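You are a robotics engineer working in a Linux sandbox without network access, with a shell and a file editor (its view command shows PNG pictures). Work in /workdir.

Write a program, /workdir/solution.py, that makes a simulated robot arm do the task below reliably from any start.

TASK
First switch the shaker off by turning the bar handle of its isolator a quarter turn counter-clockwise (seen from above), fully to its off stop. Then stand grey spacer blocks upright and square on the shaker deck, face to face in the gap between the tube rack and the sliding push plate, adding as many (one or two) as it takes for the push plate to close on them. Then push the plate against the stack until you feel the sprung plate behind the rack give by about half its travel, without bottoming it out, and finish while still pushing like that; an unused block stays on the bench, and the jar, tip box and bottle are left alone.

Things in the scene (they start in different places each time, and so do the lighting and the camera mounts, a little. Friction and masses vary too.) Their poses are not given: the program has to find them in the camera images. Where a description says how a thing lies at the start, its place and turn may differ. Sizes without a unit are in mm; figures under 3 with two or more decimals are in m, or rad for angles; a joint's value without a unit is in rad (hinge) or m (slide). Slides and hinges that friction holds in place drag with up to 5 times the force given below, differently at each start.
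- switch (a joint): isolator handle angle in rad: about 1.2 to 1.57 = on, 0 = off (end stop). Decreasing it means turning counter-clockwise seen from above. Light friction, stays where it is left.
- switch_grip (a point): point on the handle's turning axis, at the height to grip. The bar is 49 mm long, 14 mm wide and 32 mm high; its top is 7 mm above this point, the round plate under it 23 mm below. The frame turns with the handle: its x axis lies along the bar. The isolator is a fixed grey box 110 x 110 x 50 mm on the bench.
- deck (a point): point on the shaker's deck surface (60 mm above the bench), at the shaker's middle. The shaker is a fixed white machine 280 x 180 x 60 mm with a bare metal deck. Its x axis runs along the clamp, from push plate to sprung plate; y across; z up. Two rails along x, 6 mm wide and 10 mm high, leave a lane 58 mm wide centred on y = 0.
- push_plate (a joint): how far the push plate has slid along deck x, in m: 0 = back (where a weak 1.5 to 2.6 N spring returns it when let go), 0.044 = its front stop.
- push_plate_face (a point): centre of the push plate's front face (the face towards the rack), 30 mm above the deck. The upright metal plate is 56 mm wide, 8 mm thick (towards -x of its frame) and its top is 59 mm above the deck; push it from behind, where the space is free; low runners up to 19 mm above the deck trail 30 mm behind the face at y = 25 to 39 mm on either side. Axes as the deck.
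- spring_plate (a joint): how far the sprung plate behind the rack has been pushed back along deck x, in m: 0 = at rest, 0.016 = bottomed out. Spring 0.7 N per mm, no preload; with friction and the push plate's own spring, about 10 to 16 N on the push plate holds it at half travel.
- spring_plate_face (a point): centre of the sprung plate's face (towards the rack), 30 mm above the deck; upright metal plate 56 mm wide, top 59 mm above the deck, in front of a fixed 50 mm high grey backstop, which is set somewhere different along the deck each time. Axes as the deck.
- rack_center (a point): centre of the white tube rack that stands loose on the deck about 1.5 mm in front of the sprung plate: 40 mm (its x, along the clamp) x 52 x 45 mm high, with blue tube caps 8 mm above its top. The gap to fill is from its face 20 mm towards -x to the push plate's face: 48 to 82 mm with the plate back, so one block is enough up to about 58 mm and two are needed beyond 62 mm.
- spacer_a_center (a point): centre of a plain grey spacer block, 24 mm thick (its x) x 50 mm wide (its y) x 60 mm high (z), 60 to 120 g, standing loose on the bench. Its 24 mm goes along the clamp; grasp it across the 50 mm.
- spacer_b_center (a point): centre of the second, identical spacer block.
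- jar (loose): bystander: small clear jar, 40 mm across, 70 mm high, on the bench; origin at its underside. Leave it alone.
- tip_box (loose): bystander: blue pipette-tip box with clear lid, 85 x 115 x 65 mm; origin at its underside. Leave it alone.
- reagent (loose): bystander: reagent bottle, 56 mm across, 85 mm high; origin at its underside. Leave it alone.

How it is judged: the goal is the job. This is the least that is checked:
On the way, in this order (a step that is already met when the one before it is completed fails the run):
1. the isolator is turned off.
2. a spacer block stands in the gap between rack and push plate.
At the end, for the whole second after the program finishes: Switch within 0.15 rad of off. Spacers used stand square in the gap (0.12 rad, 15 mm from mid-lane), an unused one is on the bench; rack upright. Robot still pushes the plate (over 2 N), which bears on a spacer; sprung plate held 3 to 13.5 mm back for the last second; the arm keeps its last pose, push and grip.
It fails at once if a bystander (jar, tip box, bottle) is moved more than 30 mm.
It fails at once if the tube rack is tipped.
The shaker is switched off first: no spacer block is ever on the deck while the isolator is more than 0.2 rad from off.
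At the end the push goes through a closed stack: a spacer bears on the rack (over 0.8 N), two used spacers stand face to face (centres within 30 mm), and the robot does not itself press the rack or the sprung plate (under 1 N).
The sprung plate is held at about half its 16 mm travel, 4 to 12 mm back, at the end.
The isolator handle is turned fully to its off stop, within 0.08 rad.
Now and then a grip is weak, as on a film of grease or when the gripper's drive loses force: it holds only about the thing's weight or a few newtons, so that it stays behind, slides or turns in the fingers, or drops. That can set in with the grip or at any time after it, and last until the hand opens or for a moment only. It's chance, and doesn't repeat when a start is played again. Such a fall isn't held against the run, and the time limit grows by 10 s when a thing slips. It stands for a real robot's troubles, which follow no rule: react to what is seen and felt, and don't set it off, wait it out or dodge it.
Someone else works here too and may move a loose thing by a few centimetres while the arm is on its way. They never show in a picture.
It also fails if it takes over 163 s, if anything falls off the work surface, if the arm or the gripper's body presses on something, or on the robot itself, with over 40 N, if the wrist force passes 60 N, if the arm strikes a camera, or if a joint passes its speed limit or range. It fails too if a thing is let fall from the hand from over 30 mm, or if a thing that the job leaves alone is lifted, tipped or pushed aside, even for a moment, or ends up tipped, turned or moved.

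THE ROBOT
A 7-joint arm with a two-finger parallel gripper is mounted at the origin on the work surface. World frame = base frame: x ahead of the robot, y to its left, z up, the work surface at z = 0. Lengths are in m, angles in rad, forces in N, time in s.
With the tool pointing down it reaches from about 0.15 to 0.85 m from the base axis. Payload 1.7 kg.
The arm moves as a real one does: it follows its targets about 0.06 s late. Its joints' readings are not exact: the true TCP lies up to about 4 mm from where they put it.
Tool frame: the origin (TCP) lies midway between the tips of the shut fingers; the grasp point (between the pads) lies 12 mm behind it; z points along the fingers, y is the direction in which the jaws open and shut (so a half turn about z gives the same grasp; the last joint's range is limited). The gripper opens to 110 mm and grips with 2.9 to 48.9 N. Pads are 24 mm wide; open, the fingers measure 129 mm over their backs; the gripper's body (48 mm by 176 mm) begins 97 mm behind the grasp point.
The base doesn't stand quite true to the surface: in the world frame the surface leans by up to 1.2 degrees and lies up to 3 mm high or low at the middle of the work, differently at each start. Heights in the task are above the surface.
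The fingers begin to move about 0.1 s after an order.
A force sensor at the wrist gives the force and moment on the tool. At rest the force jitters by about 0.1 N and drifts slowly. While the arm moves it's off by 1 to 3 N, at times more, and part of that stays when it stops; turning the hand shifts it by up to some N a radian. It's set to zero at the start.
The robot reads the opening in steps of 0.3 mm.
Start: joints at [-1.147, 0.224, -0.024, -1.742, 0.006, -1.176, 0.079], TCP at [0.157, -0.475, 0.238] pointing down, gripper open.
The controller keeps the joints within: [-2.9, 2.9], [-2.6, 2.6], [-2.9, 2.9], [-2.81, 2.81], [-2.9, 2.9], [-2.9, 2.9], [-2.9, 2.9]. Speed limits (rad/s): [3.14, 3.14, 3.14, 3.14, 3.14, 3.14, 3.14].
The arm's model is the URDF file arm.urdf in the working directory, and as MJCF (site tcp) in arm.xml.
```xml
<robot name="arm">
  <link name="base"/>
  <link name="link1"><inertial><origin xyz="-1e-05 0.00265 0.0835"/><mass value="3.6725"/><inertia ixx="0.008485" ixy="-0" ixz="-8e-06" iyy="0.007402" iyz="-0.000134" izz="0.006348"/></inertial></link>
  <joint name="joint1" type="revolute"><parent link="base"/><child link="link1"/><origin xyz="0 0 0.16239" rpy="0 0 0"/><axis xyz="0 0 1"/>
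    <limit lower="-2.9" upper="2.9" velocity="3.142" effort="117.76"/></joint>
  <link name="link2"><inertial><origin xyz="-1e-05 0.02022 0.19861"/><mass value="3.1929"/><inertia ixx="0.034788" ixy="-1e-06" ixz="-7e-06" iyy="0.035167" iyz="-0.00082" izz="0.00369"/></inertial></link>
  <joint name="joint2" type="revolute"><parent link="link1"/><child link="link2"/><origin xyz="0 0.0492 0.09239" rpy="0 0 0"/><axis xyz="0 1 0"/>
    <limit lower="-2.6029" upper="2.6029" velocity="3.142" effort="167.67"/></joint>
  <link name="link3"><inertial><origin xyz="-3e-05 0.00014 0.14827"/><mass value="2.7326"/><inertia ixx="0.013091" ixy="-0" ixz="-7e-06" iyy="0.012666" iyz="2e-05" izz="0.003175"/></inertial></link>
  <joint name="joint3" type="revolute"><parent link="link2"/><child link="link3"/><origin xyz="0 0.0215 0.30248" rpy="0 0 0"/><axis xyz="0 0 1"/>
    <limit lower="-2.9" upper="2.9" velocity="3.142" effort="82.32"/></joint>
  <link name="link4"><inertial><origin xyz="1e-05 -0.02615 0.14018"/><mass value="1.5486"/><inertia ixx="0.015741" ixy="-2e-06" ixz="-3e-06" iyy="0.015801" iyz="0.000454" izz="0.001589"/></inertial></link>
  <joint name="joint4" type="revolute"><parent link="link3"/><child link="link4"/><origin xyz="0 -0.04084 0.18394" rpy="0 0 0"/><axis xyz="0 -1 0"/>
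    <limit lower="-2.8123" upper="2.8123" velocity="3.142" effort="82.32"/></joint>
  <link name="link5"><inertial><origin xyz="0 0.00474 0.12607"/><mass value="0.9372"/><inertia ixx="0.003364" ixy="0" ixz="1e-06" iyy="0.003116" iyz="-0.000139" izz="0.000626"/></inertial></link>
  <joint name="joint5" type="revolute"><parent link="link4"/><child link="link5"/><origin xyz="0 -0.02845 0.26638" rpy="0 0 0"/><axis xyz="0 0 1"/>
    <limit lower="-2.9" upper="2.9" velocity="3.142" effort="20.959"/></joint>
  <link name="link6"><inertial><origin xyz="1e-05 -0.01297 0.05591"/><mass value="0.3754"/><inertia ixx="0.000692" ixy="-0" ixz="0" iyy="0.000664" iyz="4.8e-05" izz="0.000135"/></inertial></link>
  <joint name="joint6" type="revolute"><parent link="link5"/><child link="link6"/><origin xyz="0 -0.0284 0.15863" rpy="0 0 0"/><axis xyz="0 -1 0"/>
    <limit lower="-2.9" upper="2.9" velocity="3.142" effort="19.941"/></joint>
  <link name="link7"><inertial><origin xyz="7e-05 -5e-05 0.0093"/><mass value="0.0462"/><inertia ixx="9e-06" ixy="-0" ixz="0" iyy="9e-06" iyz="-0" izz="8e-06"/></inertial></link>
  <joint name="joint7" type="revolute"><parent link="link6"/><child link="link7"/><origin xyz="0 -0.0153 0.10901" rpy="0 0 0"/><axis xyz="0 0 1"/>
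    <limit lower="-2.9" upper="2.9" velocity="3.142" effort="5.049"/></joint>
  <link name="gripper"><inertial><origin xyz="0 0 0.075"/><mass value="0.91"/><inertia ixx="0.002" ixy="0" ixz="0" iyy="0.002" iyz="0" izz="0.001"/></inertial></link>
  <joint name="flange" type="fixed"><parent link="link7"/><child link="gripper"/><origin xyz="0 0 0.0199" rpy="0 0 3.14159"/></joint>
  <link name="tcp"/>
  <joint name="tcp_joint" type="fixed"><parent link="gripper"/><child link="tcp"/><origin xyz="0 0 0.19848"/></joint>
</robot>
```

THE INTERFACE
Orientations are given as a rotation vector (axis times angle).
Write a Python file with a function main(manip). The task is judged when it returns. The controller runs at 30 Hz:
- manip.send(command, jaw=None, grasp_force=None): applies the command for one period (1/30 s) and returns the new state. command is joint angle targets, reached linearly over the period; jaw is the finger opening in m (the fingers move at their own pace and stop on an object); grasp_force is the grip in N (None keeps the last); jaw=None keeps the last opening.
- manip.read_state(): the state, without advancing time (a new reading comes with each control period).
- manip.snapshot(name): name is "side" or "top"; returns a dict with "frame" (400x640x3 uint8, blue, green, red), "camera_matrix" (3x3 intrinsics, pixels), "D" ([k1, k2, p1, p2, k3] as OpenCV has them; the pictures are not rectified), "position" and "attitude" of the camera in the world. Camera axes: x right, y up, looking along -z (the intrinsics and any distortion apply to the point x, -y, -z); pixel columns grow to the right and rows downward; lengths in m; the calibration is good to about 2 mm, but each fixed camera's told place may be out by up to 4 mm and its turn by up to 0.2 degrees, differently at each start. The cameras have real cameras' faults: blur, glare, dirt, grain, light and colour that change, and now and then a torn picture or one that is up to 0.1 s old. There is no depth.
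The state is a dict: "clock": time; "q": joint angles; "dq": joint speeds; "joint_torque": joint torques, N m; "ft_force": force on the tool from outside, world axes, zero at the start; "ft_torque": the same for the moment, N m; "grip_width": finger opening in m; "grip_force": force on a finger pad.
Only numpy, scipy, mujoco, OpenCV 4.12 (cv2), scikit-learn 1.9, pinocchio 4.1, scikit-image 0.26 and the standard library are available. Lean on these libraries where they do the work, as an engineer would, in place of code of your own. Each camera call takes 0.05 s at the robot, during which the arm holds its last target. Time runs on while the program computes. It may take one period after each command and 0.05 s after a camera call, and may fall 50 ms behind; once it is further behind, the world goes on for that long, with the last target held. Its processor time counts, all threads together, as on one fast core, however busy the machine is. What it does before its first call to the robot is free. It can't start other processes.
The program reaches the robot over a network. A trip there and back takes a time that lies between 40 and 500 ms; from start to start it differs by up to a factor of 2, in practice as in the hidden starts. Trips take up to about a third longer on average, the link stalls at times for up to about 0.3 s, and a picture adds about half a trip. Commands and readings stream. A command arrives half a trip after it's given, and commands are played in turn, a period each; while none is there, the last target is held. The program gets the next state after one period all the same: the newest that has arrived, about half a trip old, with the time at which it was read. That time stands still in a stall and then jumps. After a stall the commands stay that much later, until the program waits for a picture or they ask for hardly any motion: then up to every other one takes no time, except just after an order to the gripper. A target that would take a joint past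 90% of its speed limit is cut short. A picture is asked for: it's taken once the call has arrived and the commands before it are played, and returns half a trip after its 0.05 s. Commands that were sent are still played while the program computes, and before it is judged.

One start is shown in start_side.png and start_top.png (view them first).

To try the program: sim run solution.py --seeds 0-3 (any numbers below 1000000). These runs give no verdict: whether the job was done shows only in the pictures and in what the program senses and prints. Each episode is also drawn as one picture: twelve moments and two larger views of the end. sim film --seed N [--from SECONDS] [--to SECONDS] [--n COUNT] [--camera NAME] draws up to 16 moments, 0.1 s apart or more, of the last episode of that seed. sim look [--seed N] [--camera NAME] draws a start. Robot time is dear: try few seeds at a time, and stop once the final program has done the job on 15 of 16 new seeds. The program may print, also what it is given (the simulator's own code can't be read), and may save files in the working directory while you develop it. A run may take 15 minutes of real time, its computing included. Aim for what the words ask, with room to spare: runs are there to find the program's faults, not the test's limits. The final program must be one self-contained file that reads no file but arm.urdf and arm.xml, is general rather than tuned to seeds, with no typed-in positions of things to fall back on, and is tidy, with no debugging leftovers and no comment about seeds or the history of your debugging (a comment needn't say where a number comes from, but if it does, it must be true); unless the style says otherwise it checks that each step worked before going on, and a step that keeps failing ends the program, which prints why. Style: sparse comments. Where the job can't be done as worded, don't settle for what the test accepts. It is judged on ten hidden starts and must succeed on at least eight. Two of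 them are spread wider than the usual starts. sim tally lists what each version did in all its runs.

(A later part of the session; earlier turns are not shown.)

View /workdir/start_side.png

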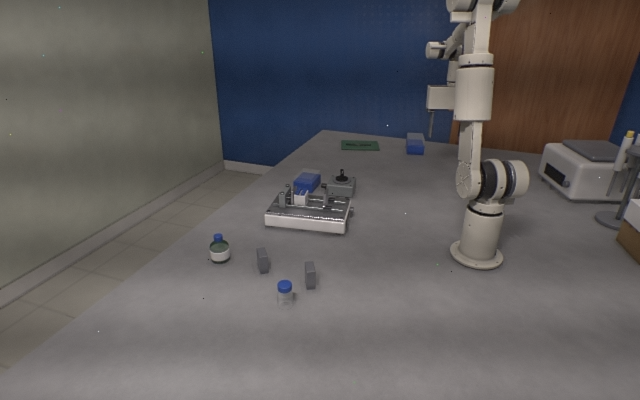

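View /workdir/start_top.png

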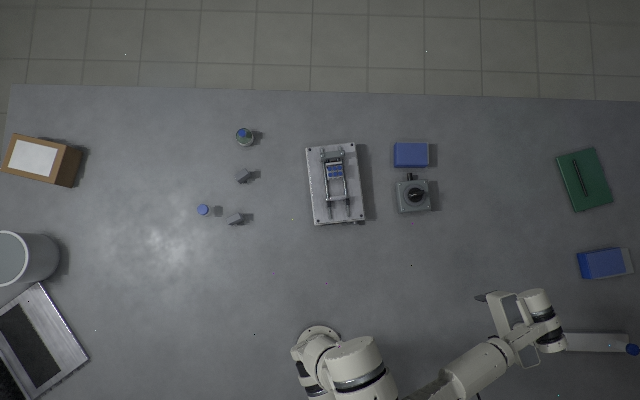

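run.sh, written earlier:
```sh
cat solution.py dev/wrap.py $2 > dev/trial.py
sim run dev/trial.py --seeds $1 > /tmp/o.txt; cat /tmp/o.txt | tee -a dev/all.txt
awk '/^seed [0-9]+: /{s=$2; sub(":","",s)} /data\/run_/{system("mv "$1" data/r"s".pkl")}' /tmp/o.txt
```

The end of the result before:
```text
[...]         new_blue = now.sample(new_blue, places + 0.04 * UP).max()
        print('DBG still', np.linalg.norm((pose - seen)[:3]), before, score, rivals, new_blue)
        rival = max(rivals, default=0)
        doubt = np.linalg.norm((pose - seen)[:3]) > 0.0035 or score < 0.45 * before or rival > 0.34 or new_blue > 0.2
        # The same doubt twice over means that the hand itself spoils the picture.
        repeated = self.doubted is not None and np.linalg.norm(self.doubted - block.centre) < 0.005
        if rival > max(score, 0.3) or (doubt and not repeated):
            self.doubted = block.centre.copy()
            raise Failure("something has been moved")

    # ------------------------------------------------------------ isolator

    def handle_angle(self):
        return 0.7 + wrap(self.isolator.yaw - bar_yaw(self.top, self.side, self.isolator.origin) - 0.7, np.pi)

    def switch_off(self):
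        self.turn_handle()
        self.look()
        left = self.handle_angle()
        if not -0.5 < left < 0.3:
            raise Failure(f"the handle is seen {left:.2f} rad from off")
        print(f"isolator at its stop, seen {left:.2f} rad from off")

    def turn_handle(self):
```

```bash
cd /workdir && cp solution.py dev/solution_dbg.py && cat -n solution.py | sed -n 1,560p
```

```bash
cd /workdir && cat -n solution.py | sed -n '561,$p'; cat dev/run.sh; cat dev/wrap.py
```

```text
     1	import itertools
     2	from dataclasses import dataclass, replace
     3	
     4	import cv2
     5	import mujoco
     6	import numpy as np
     7	from scipy.spatial.distance import cdist
     8	from scipy.spatial.transform import Rotation
     9	
    10	cv2.setNumThreads(1)
    11	
    12	DT = 1 / 30
    13	UP = np.array([0.0, 0.0, 1.0])
    14	BLOCK = np.array([0.024, 0.050, 0.060])
    15	RESTS = BLOCK, BLOCK[[0, 2, 1]], BLOCK[[1, 2, 0]]  # upright, on edge, flat
    16	DECK_HEIGHT = 0.060
    17	DECK_SCREWS = np.array([[i * 0.1265, j * 0.075, 0] for i in (-1, 1) for j in (-1, 1)])
    18	PLATE_FACE = -0.055  # deck x of the push plate's face at rest
    19	KNOB_HEIGHT = 0.056  # outline of the isolator's round plate
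    20	BAR_TOP = 0.035  # above that outline
    21	
    22	
    23	class Failure(Exception):
    24	    pass
    25	
    26	
    27	def rot_z(angle):
    28	    return Rotation.from_euler("z", angle).as_matrix()
    29	
    30	
    31	def wrap(angle, period=2 * np.pi):
    32	    return (angle + period / 2) % period - period / 2
    33	
    34	
    35	# ---------------------------------------------------------------- pictures
    36	
    37	class View:
    38	    """One camera's picture, with its calibration and an alignment shift in pixels."""
    39	
    40	    def __init__(self, shots, shift=(0, 0)):
    41	        shot = shots[0]
    42	        self.K, self.D = np.asarray(shot["camera_matrix"]), np.asarray(shot["D"])
    43	        self.position = np.asarray(shot["position"])
    44	        self.R = Rotation.from_rotvec(shot["attitude"]).as_matrix() * [1, -1, -1]
    45	        self.shift = np.array(shift, float)
    46	        image = np.mean([s["frame"] for s in shots], axis=0, dtype=np.float32) + 8
    47	        self.grey = np.log(image.mean(axis=2))
    48	        b, g, r = cv2.split(image)
    49	        blue = (b - r) / (b + r)
    50	        self.blue = blue - np.median(blue[100:350:4, 150:450:4])
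    51	        self.white = np.log(np.minimum(np.minimum(b, g), r))
    52	        self.sharp, self.soft = self._gradient(0.6), self._gradient(1.1)
    53	        slope = cv2.magnitude(*cv2.split(self.sharp))
    54	        self.texture = slope / (slope + 0.05)
    55	        self.busy = cv2.GaussianBlur(cv2.magnitude(*cv2.split(self.soft)).clip(0, 0.04), (0, 0), 5)
    56	
    57	    def _gradient(self, sigma):
    58	        smooth = cv2.GaussianBlur(self.grey, (0, 0), sigma)
    59	        return cv2.merge([cv2.Sobel(smooth, -1, dx, 1 - dx, ksize=1, scale=0.5) for dx in (1, 0)])
    60	
    61	    def project(self, points):
    62	        c = ((points - self.position) @ self.R).astype(np.float32)
    63	        x, y = c[..., 0] / c[..., 2], c[..., 1] / c[..., 2]
    64	        k1, k2, p1, p2, k3 = self.D.tolist()
    65	        r2 = x * x + y * y
    66	        f = 1 + r2 * (k1 + r2 * (k2 + r2 * k3))
    67	        u = x * f + 2 * p1 * x * y + p2 * (r2 + 2 * x * x)
    68	        v = y * f + p1 * (r2 + 2 * y * y) + 2 * p2 * x * y
    69	        return (np.stack([u, v], -1) * np.diag(self.K)[:2] + self.K[:2, 2] + self.shift).astype(np.float32)
    70	
    71	    def unproject(self, pixel, z):
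    72	        x, y = cv2.undistortPoints((np.array(pixel) - self.shift).reshape(1, 1, 2), self.K, self.D).ravel()
    73	        ray = self.R @ [x, y, 1]
    74	        return self.position + ray * (z - self.position[2]) / ray[2]
    75	
    76	    def sample(self, image, points, mode=cv2.INTER_CUBIC):
    77	        return read(image, self.project(points), mode)
    78	
    79	
    80	def read(image, pixels, mode=cv2.INTER_CUBIC):
    81	    flat = pixels.reshape(1, -1, 2)
    82	    parts = [cv2.remap(image, flat[:, i:i + 32000], None, mode, borderMode=cv2.BORDER_REPLICATE)[0]
    83	             for i in range(0, flat.shape[1], 32000)]
    84	    return np.concatenate(parts).reshape(pixels.shape[:-1] + image.shape[2:])
    85	
    86	
    87	def span(half, step):
    88	    n = round(half / step)
    89	    return np.arange(-n, n + 1) * step
    90	
    91	
    92	def plane_grid(centre, half_x, half_y, step):
    93	    x, y = np.meshgrid(span(half_x, step), span(half_y, step), indexing="ij")
    94	    return np.stack([x, y, 0 * x], -1) + centre
    95	
    96	
    97	def workspace(z, step):
    98	    return plane_grid([0.5, 0, z], 0.33, 0.6, step)
    99	
   100	
   101	def climb(score, start, steps, scales):
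   102	    """Pattern search, for a score that takes many parameter rows at once."""
   103	    moves = np.array(list(itertools.product((0, -1, 1), repeat=len(start)))) * steps
   104	    for scale in scales:
   105	        rows = start + moves * scale
   106	        fit = score(rows)
   107	        start = rows[fit.argmax()]
   108	    return start, fit.max()
   109	
   110	
   111	def peaks(points, fit, spacing, count):
   112	    fit, found = np.array(fit, float), []
   113	    while len(found) < count and np.isfinite(fit.max()):
   114	        found.append(fit.argmax())
   115	        fit[np.linalg.norm(points - points[found[-1]], axis=1) < spacing] = -np.inf
   116	    return found
   117	
   118	
   119	def edge_contrast(gradient, a, b, count, mode=cv2.INTER_CUBIC):
   120	    """Brightness slope across and along each pixel segment a-b, at `count` places."""
   121	    d = b - a
   122	    t = np.linspace(0.15, 0.85, count, dtype=np.float32)[:, None]
   123	    g = read(gradient, a[..., None, :] + t * d[..., None, :], mode)
   124	    d = d / (np.hypot(d[..., :1], d[..., 1:]) + 1e-6)
   125	    return g[..., 0] * d[..., 1:] - g[..., 1] * d[..., :1], g[..., 0] * d[..., :1] + g[..., 1] * d[..., 1:]
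   126	
   127	
   128	CORNERS = np.array(list(itertools.product((-0.5, 0.5), repeat=3)))
   129	EDGES = np.array([(i, j) for i in range(8) for j in range(i) if np.abs(CORNERS[i] - CORNERS[j]).sum() == 1])
   130	FACES = np.vstack([np.eye(3), -np.eye(3)])
   131	EDGE_ON_FACE = FACES @ CORNERS[EDGES].mean(axis=1).T > 0.4
   132	FACE_CORNERS = np.array([np.flatnonzero(CORNERS @ normal > 0) for normal in FACES])
   133	
   134	
   135	def box_score(view, centres, rotations, size, coarse=False, plain=0.0):
   136	    """How well each box pose's visible edges lie on edges of the picture, less `plain` times its faces' texture."""
   137	    centres, rotations = np.reshape(centres, (-1, 3)), np.reshape(rotations, (-1, 3, 3))
   138	    pixels = view.project(centres[:, None] + (CORNERS * size) @ rotations.transpose(0, 2, 1))
   139	    eye = np.einsum("nij,ni->nj", rotations, view.position - centres)
   140	    facing = (eye @ FACES.T - np.tile(size, 2) / 2).clip(0)
   141	    a, b = pixels[:, EDGES[:, 0]], pixels[:, EDGES[:, 1]]
   142	    how = (view.soft, 3, cv2.INTER_LINEAR) if coarse else (view.sharp, 7, cv2.INTER_CUBIC)
   143	    across, along = edge_contrast(how[0], a, b, *how[1:])
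   144	    steady = np.abs((across / (np.abs(across) + 2 * np.abs(along) + 0.02)).mean(axis=-1))
   145	    weight = ((facing > 0) @ EDGE_ON_FACE) * np.sqrt(np.linalg.norm(b - a, axis=-1))
   146	    score = (steady * weight).sum(axis=1) / weight.sum(axis=1)
   147	    if plain:
   148	        corners = pixels[:, FACE_CORNERS]
   149	        inner = 0.4 * corners + 0.6 * corners.mean(axis=2, keepdims=True)
   150	        area = (facing / np.tile(size, 2)) ** 2
   151	        texture = read(view.texture, inner, cv2.INTER_LINEAR).mean(axis=2)
   152	        score -= plain * (texture * area).sum(axis=1) / area.sum(axis=1)
   153	    return score
   154	
   155	
   156	# ---------------------------------------------------------------- finding things
   157	
   158	@dataclass
   159	class Frame:
   160	    origin: np.ndarray
   161	    yaw: float
   162	
   163	    def world(self, local):
   164	        return self.origin + np.asarray(local) @ rot_z(self.yaw).T
   165	
   166	    def local(self, world):
   167	        return (world - self.origin) @ rot_z(self.yaw)
   168	
   169	
   170	def dark_spots(view):
   171	    return cv2.GaussianBlur(cv2.morphologyEx(view.grey, cv2.MORPH_BLACKHAT, np.ones((5, 5))), (0, 0), 0.75)
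   172	
   173	
   174	def find_deck(top):
   175	    """The deck from its four dark corner screws; the rack is at its +x end."""
   176	    spots = dark_spots(top)
   177	    step = 0.003
   178	    grid = workspace(DECK_HEIGHT, step)
   179	    flat = top.sample(spots, grid, cv2.INTER_LINEAR)
   180	    guesses = []
   181	    for yaw in span(np.pi / 2, 0.02):
   182	        offsets = np.round(DECK_SCREWS @ rot_z(yaw).T / step).astype(int)[:, :2]
   183	        fit = np.sqrt(np.sort([np.roll(flat, -o, (0, 1)) for o in offsets], axis=0)[:2].clip(0)).sum(axis=0)
   184	        i = np.unravel_index(fit.argmax(), fit.shape)
   185	        outline = box_score(top, grid[i] - 0.022 * UP, rot_z(yaw), [0.28, 0.18, 0.036], True)[0]
   186	        guesses.append((fit[i] * outline, *grid[i][:2], yaw))
   187	
   188	    def frame(p):
   189	        return Frame(np.array([p[0], p[1], DECK_HEIGHT]), p[2])
   190	
   191	    def score(rows):
   192	        return np.sqrt(top.sample(spots, np.array([frame(p).world(DECK_SCREWS) for p in rows])).clip(0)).sum(axis=1)
   193	
   194	    (x, y, yaw), _ = climb(score, np.array(max(guesses)[1:]), [0.002, 0.002, 0.012], (1, 0.5, 0.5, 0.25, 0.12, 0.06))
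   195	    return max(frame([x, y, yaw]), frame([x, y, wrap(yaw + np.pi)]), key=lambda deck: find_rack(top, deck)[1])
   196	
   197	
   198	def find_rack(top, deck):
   199	    """Deck x of the rack's centre, from its six blue caps, and their blueness."""
   200	    caps = np.array([[i * 0.01, j * 0.017, 0.053] for i in (-1, 1) for j in (-1, 0, 1)])
   201	    blue = cv2.GaussianBlur(top.blue, (0, 0), 1.0)
   202	    grid = plane_grid([0.03, 0, 0], 0.04, 0.004, 0.0004).reshape(-1, 3)
   203	    fit = top.sample(blue, deck.world(grid[:, None] + caps)).mean(axis=1)
   204	    return grid[fit.argmax(), 0], fit.max()
   205	
   206	
   207	def align_side(side, deck, rack):
   208	    """The pixel shift that makes the side camera agree with the top one about the deck's screws and the rack."""
   209	    smooth = cv2.GaussianBlur(side.grey, (0, 0), 0.9)
   210	    xx, yy, xy = (cv2.Sobel(smooth, -1, *order, scale=0.25) for order in ((2, 0), (0, 2), (1, 1)))
   211	    spots = ((xx + yy) / 2 - np.hypot((xx - yy) / 2, xy)).clip(0, 0.05)
   212	    shifts = plane_grid(0, 5, 5, 0.2).reshape(-1, 3)[:, :2].astype(np.float32)
   213	    near = np.sign(deck.local(side.position)[1])
   214	    weight = np.where(DECK_SCREWS[:, 1] * near > 0, 1.0, 0.5)
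   215	    fits = []
   216	    for slope in span(0.02, 0.005):
   217	        screws = side.project(deck.world(DECK_SCREWS + np.outer(DECK_SCREWS[:, 0], slope * UP)))
   218	        fits.append(np.sqrt(read(spots, screws + shifts[:, None]).clip(0)) @ weight)
   219	    caps, wall = (read(cv2.GaussianBlur(side.blue, (0, 0), 1.0), shifts[:, None] + side.project(
   220	        deck.world([[rack + x, near * y, z] for x in (-0.01, 0.01)]))) for y, z in ((0.017, 0.05), (0.026, 0.038)))
   221	    fit = np.max(fits, axis=0) + (caps.min(axis=1) - wall.max(axis=1)) - 0.002 * (shifts ** 2).sum(axis=1)
   222	    return shifts[fit.argmax()]
   223	
   224	
   225	def circle(radius, count=16):
   226	    angles = np.arange(count) * 2 * np.pi / count
   227	    return radius * np.stack([np.cos(angles), np.sin(angles), 0 * angles], -1)
   228	
   229	
   230	def dark_disc(view, centres):
   231	    """Contrast of the isolator's black round plate against its grey surround, all the way round."""
   232	    centres = np.reshape(centres, (-1, 1, 3))
   233	    inner, outer = (view.sample(view.grey, centres + circle(r), cv2.INTER_LINEAR) for r in (0.021, 0.031))
   234	    return np.sort(outer - inner, axis=1)[:, 2:11].mean(axis=1)
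   235	
   236	
   237	def rim(view, centres, radius):
   238	    ring = view.project(np.reshape(centres, (-1, 1, 3)) + circle(radius, 24))
   239	    across, along = edge_contrast(view.sharp, ring, np.roll(ring, 1, axis=1), 2)
   240	    return np.abs((across / (np.abs(across) + np.abs(along) + 0.1)).mean(axis=(1, 2)))
   241	
   242	
   243	def find_isolator(top, side, deck):
   244	    """A frame on the round plate whose x axis lies as the bar will when off."""
   245	    grid = workspace(KNOB_HEIGHT, 0.004).reshape(-1, 3)
   246	    grid = grid[(np.abs(deck.local(grid)[:, :2]) > [0.19, 0.14]).any(axis=1)]
   247	    fit = dark_disc(top, grid) - top.sample(top.blue, grid).clip(0)
   248	    bright = cv2.GaussianBlur(cv2.morphologyEx(top.white, cv2.MORPH_TOPHAT, np.ones((5, 5))), (0, 0), 0.7)
   249	    yaws = span(np.pi / 4, 0.01)
   250	    screws = circle(0.0625, 4) @ rot_z(yaws + np.pi / 4).transpose(0, 2, 1) - 0.005 * UP
   251	
   252	    def plate(centres):
   253	        return 2 * rim(top, centres, 0.026) + rim(side, centres, 0.026)
   254	
   255	    guesses = []
   256	    for i in peaks(grid, fit, 0.01, 8):
   257	        ray = np.array([top.unproject(top.project(grid[i]), KNOB_HEIGHT + dz) for dz in span(0.012, 0.002)])
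   258	        centre, roundness = climb(plate, ray[dark_disc(side, ray).argmax()], 0.002, (1, 1, 0.5, 0.5, 0.25, 0.12))
   259	        middles = np.tile(centre - (KNOB_HEIGHT - 0.025) * UP, (len(yaws), 1))
   260	        casing = np.sqrt(top.sample(bright, centre + screws).clip(0)).mean(axis=1)
   261	        casing += sum(box_score(view, middles, rot_z(yaws), [0.11, 0.11, 0.05]) for view in (top, side))
   262	        guesses.append((roundness + 2 * casing.max(), centre, yaws[casing.argmax()]))
   263	    fit, centre, yaw = max(guesses, key=lambda guess: guess[0])
   264	    if fit < 2.8:
   265	        raise Failure("the isolator is not to be seen")
   266	    # On is 1.2 to 1.57 rad short of off, which tells the box's two axes apart.
   267	    off = bar_yaw(top, side, centre) + 1.39
   268	    return Frame(centre, off + wrap(yaw - off, np.pi / 2))
   269	
   270	
   271	def bar_yaw(top, side, centre):
   272	    """Direction of the handle's bar, give or take a half turn, from its outline and the bright line on top."""
   273	    yaws = span(np.pi / 2, 0.02)
   274	    bright = top.white - cv2.GaussianBlur(top.white, (0, 0), 1.3)
   275	    line = np.outer(span(0.019, 0.003), [1, 0, 0]) @ rot_z(yaws).transpose(0, 2, 1) + BAR_TOP * UP
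   276	    fits = []
   277	    for offset in plane_grid(0, 0.0015, 0.0015, 0.0015).reshape(-1, 3):
   278	        middles = np.tile(centre + offset + (BAR_TOP - 0.015) * UP, (len(yaws), 1))
   279	        fits.append([np.sqrt(top.sample(bright, centre + offset + line).clip(0)).mean(axis=1)]
   280	                    + [box_score(view, middles, rot_z(yaws), [0.049, 0.014, 0.030]) for view in (top, side)])
   281	    return yaws[np.max(fits, axis=0).sum(axis=0).argmax()]
   282	
   283	
   284	@dataclass(eq=False)
   285	class Block:
   286	    centre: np.ndarray
   287	    yaw: float
   288	    size: np.ndarray  # as it lies: shorter and longer horizontal side, height
   289	    score: float = 0.0
   290	    grip_width: float = 0.0
   291	    grip_height: float = 0.0  # of the fingertips above its underside
   292	
   293	    @property
   294	    def on_deck(self):
   295	        return self.foot[2] > DECK_HEIGHT / 2
   296	
   297	    @property
   298	    def foot(self):
   299	        return self.centre - self.size[2] / 2 * UP
   300	
   301	    @property
   302	    def pose(self):
   303	        return np.r_[self.centre, self.yaw]
   304	
   305	    @property
   306	    def upright(self):
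   307	        return self.size[2] == BLOCK[2]
   308	
   309	    def discs(self):
   310	        radius = self.size[0] / 2
   311	        along = np.linspace(-1, 1, 4) * (self.size[1] / 2 - 0.7 * radius)
   312	        return np.c_[self.centre[:2] + np.outer(along, rot_z(self.yaw)[:2, 1]), [1.15 * radius] * 4]
   313	
   314	
   315	def block_score(views, poses, size, coarse=False):
   316	    total = 0
   317	    for view, weight in views:
   318	        blue = (view.sample(view.blue, poses[:, :3]) - 0.08).clip(0, 0.2)
   319	        total = total + weight * (box_score(view, poses[:, :3], rot_z(poses[:, 3]), size, coarse, 0.5) - blue)
   320	    return total
   321	
   322	
   323	def refine_block(views, pose, size):
   324	    steps = [0.003, 0.003, 0.002, 0.15]
   325	    pose, _ = climb(lambda p: block_score(views, p, size, True), pose, steps, (1, 0.7))
   326	    pose, score = climb(lambda p: block_score(views, p, size), pose, steps, (0.7, 0.7, 0.5, 0.35, 0.25, 0.15))
   327	    return Block(pose[:3], pose[3], size, score)
   328	
   329	
   330	def search_blocks(views, places, size, count, without=()):
   331	    """The likeliest blocks resting on `places`; what the pictures `without` show as well counts for less."""
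   332	    if not len(places):
   333	        return []
   334	    places = places + size[2] / 2 * UP
   335	    yaws = np.arange(10) * np.pi / 10
   336	    poses = np.c_[np.tile(places, (len(yaws), 1)), np.repeat(yaws, len(places))]
   337	    fit = block_score(views, poses, size, True) - 0.5 * np.clip(block_score(without, poses, size, True), 0, 1)
   338	    blocks = [refine_block(views, poses[i], size) for i in peaks(poses[:, :3], fit, 0.012, count)]
   339	    for block in blocks:
   340	        block.score -= 0.5 * np.clip(block_score(without, block.pose[None], size), 0, 1).item()
   341	    return blocks
   342	
   343	
   344	def off_grey(top, side, block):
   345	    """A penalty for not looking like a block: its top a little darker than the bench, its sides more so."""
   346	    def contrast(view, point):
   347	        bench = view.sample(view.grey, block.centre * [1, 1, 0] + circle(0.06, 32))
   348	        return np.median(view.sample(view.grey, point + circle(0.004, 4))) - np.median(bench)
   349	
   350	    above, beside = contrast(top, block.centre + BLOCK[2] / 2 * UP), contrast(side, block.centre)
   351	    return min(0.08, 0.4 * (max(0, abs(above + 0.1) - 0.17) + max(0, beside + 0.1)))
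   352	
   353	
   354	def change(view, earlier):
   355	    """Local difference between two pictures, without exposure, flicker bands and soft shadows."""
   356	    difference = view.grey - earlier.grey
   357	    difference -= np.median(difference, axis=1, keepdims=True)
   358	    detail = cv2.GaussianBlur(difference, (0, 0), 1.5) - cv2.GaussianBlur(difference, (0, 0), 10)
   359	    return cv2.GaussianBlur(np.abs(detail), (0, 0), 3)
   360	
   361	
   362	def distinct(blocks, side):
   363	    kept = []
   364	    for block in sorted(blocks, key=lambda b: -b.score):
   365	        if all(np.linalg.norm(block.centre - other.centre) > 0.02
   366	               and np.linalg.norm(side.project(block.centre) - side.project(other.centre)) > 4.5 for other in kept):
   367	            kept.append(block)
   368	    return kept
   369	
   370	
   371	def find_bystanders(top, deck):
   372	    """Discs (x, y, radius) covering the bottle, jar and tip box, found by their blue tops."""
   373	    blue = cv2.GaussianBlur(top.blue, (0, 0), 1.0)
   374	    count, labels = cv2.connectedComponents((blue > 0.09).astype(np.uint8))
   375	    discs = []
   376	    for label in range(1, count):
   377	        pixels = np.argwhere(labels == label)
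   378	        values = blue[tuple(pixels.T)]
   379	        pixels = pixels[values > values.max() / 2][:, ::-1].astype(float)
   380	        middle = top.unproject(pixels.mean(axis=0), 0.07)
   381	        if len(pixels) < 20 or values.max() < 0.13 or (np.abs(deck.local(middle)[:2]) < [0.14, 0.09]).all():
   382	            continue
   383	        if len(pixels) < 62:
   384	            discs.append([*top.unproject(pixels.mean(axis=0), 0.083)[:2], 0.028])
   385	        elif len(pixels) < 200:
   386	            discs.append([*top.unproject(pixels.mean(axis=0), 0.067)[:2], 0.021])
   387	        else:
   388	            discs += [[*top.unproject(pixel, 0.04)[:2], 0.015] for pixel in pixels[::11]]
   389	    return np.reshape(discs, (-1, 3))
   390	
   391	
   392	# ---------------------------------------------------------------- the arm
   393	
   394	def tool_rotation(yaw, tilt):
   395	    """Fingers down with the tool's x axis at `yaw`, then leant by `tilt` about the jaw axis."""
   396	    return Rotation.from_euler("ZYX", [yaw, tilt, np.pi]).as_matrix()
   397	
   398	
   399	def nearest_yaw(yaw, reference):
   400	    return reference + wrap(yaw - reference, np.pi)
   401	
   402	
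   403	def bearing(point):
   404	    return np.arctan2(point[1], point[0])
   405	
   406	
   407	class Arm:
   408	    """Cartesian motion. A pose is x, y, z, yaw, tilt; readings lag the commands by about half a second."""
   409	
   410	    def __init__(self, manip):
   411	        self.model = mujoco.MjModel.from_xml_path("arm.xml")
   412	        self.data = mujoco.MjData(self.model)
   413	        self.limits = self.model.jnt_range[:, 1] - 0.03
   414	        self.manip = manip
   415	        self.state = manip.read_state()
   416	        self.q = np.array(self.state["q"])
   417	        self.pose = np.r_[self.tip, self.tip_yaw, 0.0]
   418	        self.jaw, self.grip = self.width, 20.0
   419	        self.wrenches = [np.zeros(6)]
   420	
   421	    def forward(self, q):
   422	        self.data.qpos[:] = q
   423	        mujoco.mj_kinematics(self.model, self.data)
   424	        return self.data.site_xpos[0].copy(), self.data.site_xmat[0].reshape(3, 3).copy()
   425	
   426	    def inverse(self, pose, q):
   427	        R, jacobian = tool_rotation(*pose[3:]), np.zeros((6, 7))
   428	        for _ in range(40):
   429	            p_now, R_now = self.forward(q)
   430	            error = np.r_[pose[:3] - p_now, Rotation.from_matrix(R @ R_now.T).as_rotvec()]
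   431	            if np.abs(error).max() < 2e-5:
   432	                break
   433	            mujoco.mj_comPos(self.model, self.data)
   434	            mujoco.mj_jacSite(self.model, self.data, jacobian[:3], jacobian[3:], 0)
   435	            # Joint 3 stays near zero: the elbow is up and each pose has one posture.
   436	            rows = np.vstack([jacobian, np.eye(7)[2]])
   437	            step = np.linalg.solve(rows.T @ rows + 1e-5 * np.eye(7), rows.T @ np.r_[error, -0.05 * q[2]])
   438	            q = q + step / max(1, np.abs(step).max() / 0.3)
   439	        if np.abs(error).max() > 1e-3 or (np.abs(q) > self.limits).any():
   440	            raise Failure(f"pose {np.round(pose, 3)} is out of reach")
   441	        return q
   442	
   443	    def can_lean(self, point, yaw, tilt):
   444	        """Whether the hand can lean by `tilt` above `point` and go down to it without the wrist flipping."""
   445	        over, q = np.r_[point[:2], 0.16, yaw, 0], self.q
   446	        try:
   447	            for pose in np.linspace(self.pose, over, 6):
   448	                q = self.inverse(pose, q)
   449	            for pose in np.linspace(over, np.r_[point, yaw, tilt], 6):
   450	                q = self.inverse(pose, q)
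   451	        except Failure:
   452	            return False
   453	        return abs(q[5]) > 0.3 and np.abs(q).max() < 2.7
   454	
   455	    @property
   456	    def tip(self):
   457	        return self.forward(self.state["q"])[0]
   458	
   459	    @property
   460	    def tip_yaw(self):
   461	        return bearing(self.forward(self.state["q"])[1][:, 0])
   462	
   463	    @property
   464	    def width(self):
   465	        return self.state["grip_width"]
   466	
   467	    def wrench(self, count=3):
   468	        return np.mean(self.wrenches[-count:], axis=0)
   469	
   470	    def step(self, pose=None):
   471	        if pose is not None:
   472	            self.q, self.pose = self.inverse(pose, self.q), np.array(pose)
   473	        self.state = self.manip.send(self.q, jaw=self.jaw, grasp_force=self.grip)
   474	        self.wrenches.append(np.r_[self.state["ft_force"], self.state["ft_torque"]])
   475	
   476	    def wait(self, seconds):
   477	        for _ in range(round(seconds / DT)):
   478	            self.step()
   479	
   480	    def wait_for(self, condition, seconds):
   481	        for _ in range(round(seconds / DT)):
   482	            if condition():
   483	                return True
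   484	            self.step()
   485	        return False
   486	
   487	    def settle(self, until=lambda: False):
   488	        def arrived():
   489	            return np.linalg.norm(self.tip - self.pose[:3]) < 0.0015 and np.abs(self.state["dq"]).max() < 0.015
   490	
   491	        self.wait_for(lambda: arrived() or until(), 1.3)
   492	
   493	    def move(self, point=None, yaw=None, tilt=None, speed=0.45, until=None):
   494	        """A smooth straight move; stops early and returns True once `until` holds."""
   495	        start = self.pose
   496	        goal = np.r_[start[:3] if point is None else point,
   497	                     start[3] if yaw is None else yaw, start[4] if tilt is None else tilt]
   498	        path = [self.q]
   499	        for s in np.arange(1, 7) / 6:
   500	            path.append(self.inverse(start + s * (goal - start), path[-1]))
   501	        travel, distance = 6 * np.abs(np.diff(path, axis=0)).max(), np.linalg.norm((goal - start)[:3])
   502	        seconds = max(1.5 * distance / speed, 0.75 * travel, 2 * np.sqrt(distance), 0.8 * np.sqrt(travel))
   503	        count = int(seconds / DT) + 1
   504	        for t in np.arange(1, count + 1) / count:
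   505	            self.step(start + t * t * (3 - 2 * t) * (goal - start))
   506	            if until and until():
   507	                return True
   508	        return False
   509	
   510	    def shift(self, offset, **options):
   511	        return self.move(self.pose[:3] + offset, **options)
   512	
   513	    def creep(self, offset, speed, until, linger=1.0):
   514	        """Steady motion that never gets far ahead of the readings; returns True once `until` holds."""
   515	        start, length = self.pose, np.linalg.norm(offset)
   516	        direction, done, idle = offset / length, 0.0, 0
   517	        while idle * DT < linger:
   518	            lead = (self.pose[:3] - self.tip) @ direction
   519	            if done < length and lead < 0.75 * speed + 0.008:
   520	                done, idle = min(length, done + speed * DT), 0
   521	            else:
   522	                idle += 1
   523	            self.step(start + np.r_[done * direction, 0, 0])
   524	            if until():
   525	                return True
   526	        return False
   527	
   528	    def feels(self, direction, force):
   529	        """A test for the wrist force along `direction` having risen by `force` from now."""
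   530	        zero = self.wrench(5)[:3]
   531	        return lambda: (self.wrench()[:3] - zero) @ direction > force
   532	
   533	    def set_jaw(self, opening):
   534	        self.jaw = opening
   535	        self.wait_for(lambda: abs(self.width - opening) < 0.003, 2.0)
   536	
   537	    def close(self, grip):
   538	        """Close until the fingers have stopped on something or are shut; returns the opening."""
   539	        self.jaw, self.grip = 0.0, grip
   540	        opening, widths = self.width, []
   541	
   542	        def stopped():
   543	            widths.append((self.state["clock"], self.width))
   544	            earlier = [width for clock, width in widths if clock < self.state["clock"] - 0.12]
   545	            return earlier and abs(earlier[-1] - self.width) < 0.0004 and self.width < opening - 0.002
   546	
   547	        self.wait_for(stopped, 2.0)
   548	        return self.width
   549	
   550	    def give_way(self, yaw_rate=0.0):
   551	        """One period of letting the horizontal target drift to where a held fixture keeps the hand."""
   552	        self.step(self.pose + np.r_[0.15 * (self.tip - self.pose[:3])[:2], 0, yaw_rate * DT, 0])
   553	
   554	
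   555	# ---------------------------------------------------------------- the job
   556	
   557	TRAVEL_HEIGHT = 0.165  # a held block then clears the clamp
   558	HOVER_HEIGHT = 0.110  # fingertips above whatever stands on the same surface
   559	LOOKOUT = np.array([0.23, 0.0, 0.19])  # the arm hides none of the work from either camera
   560	FINGER = 0.0095
```

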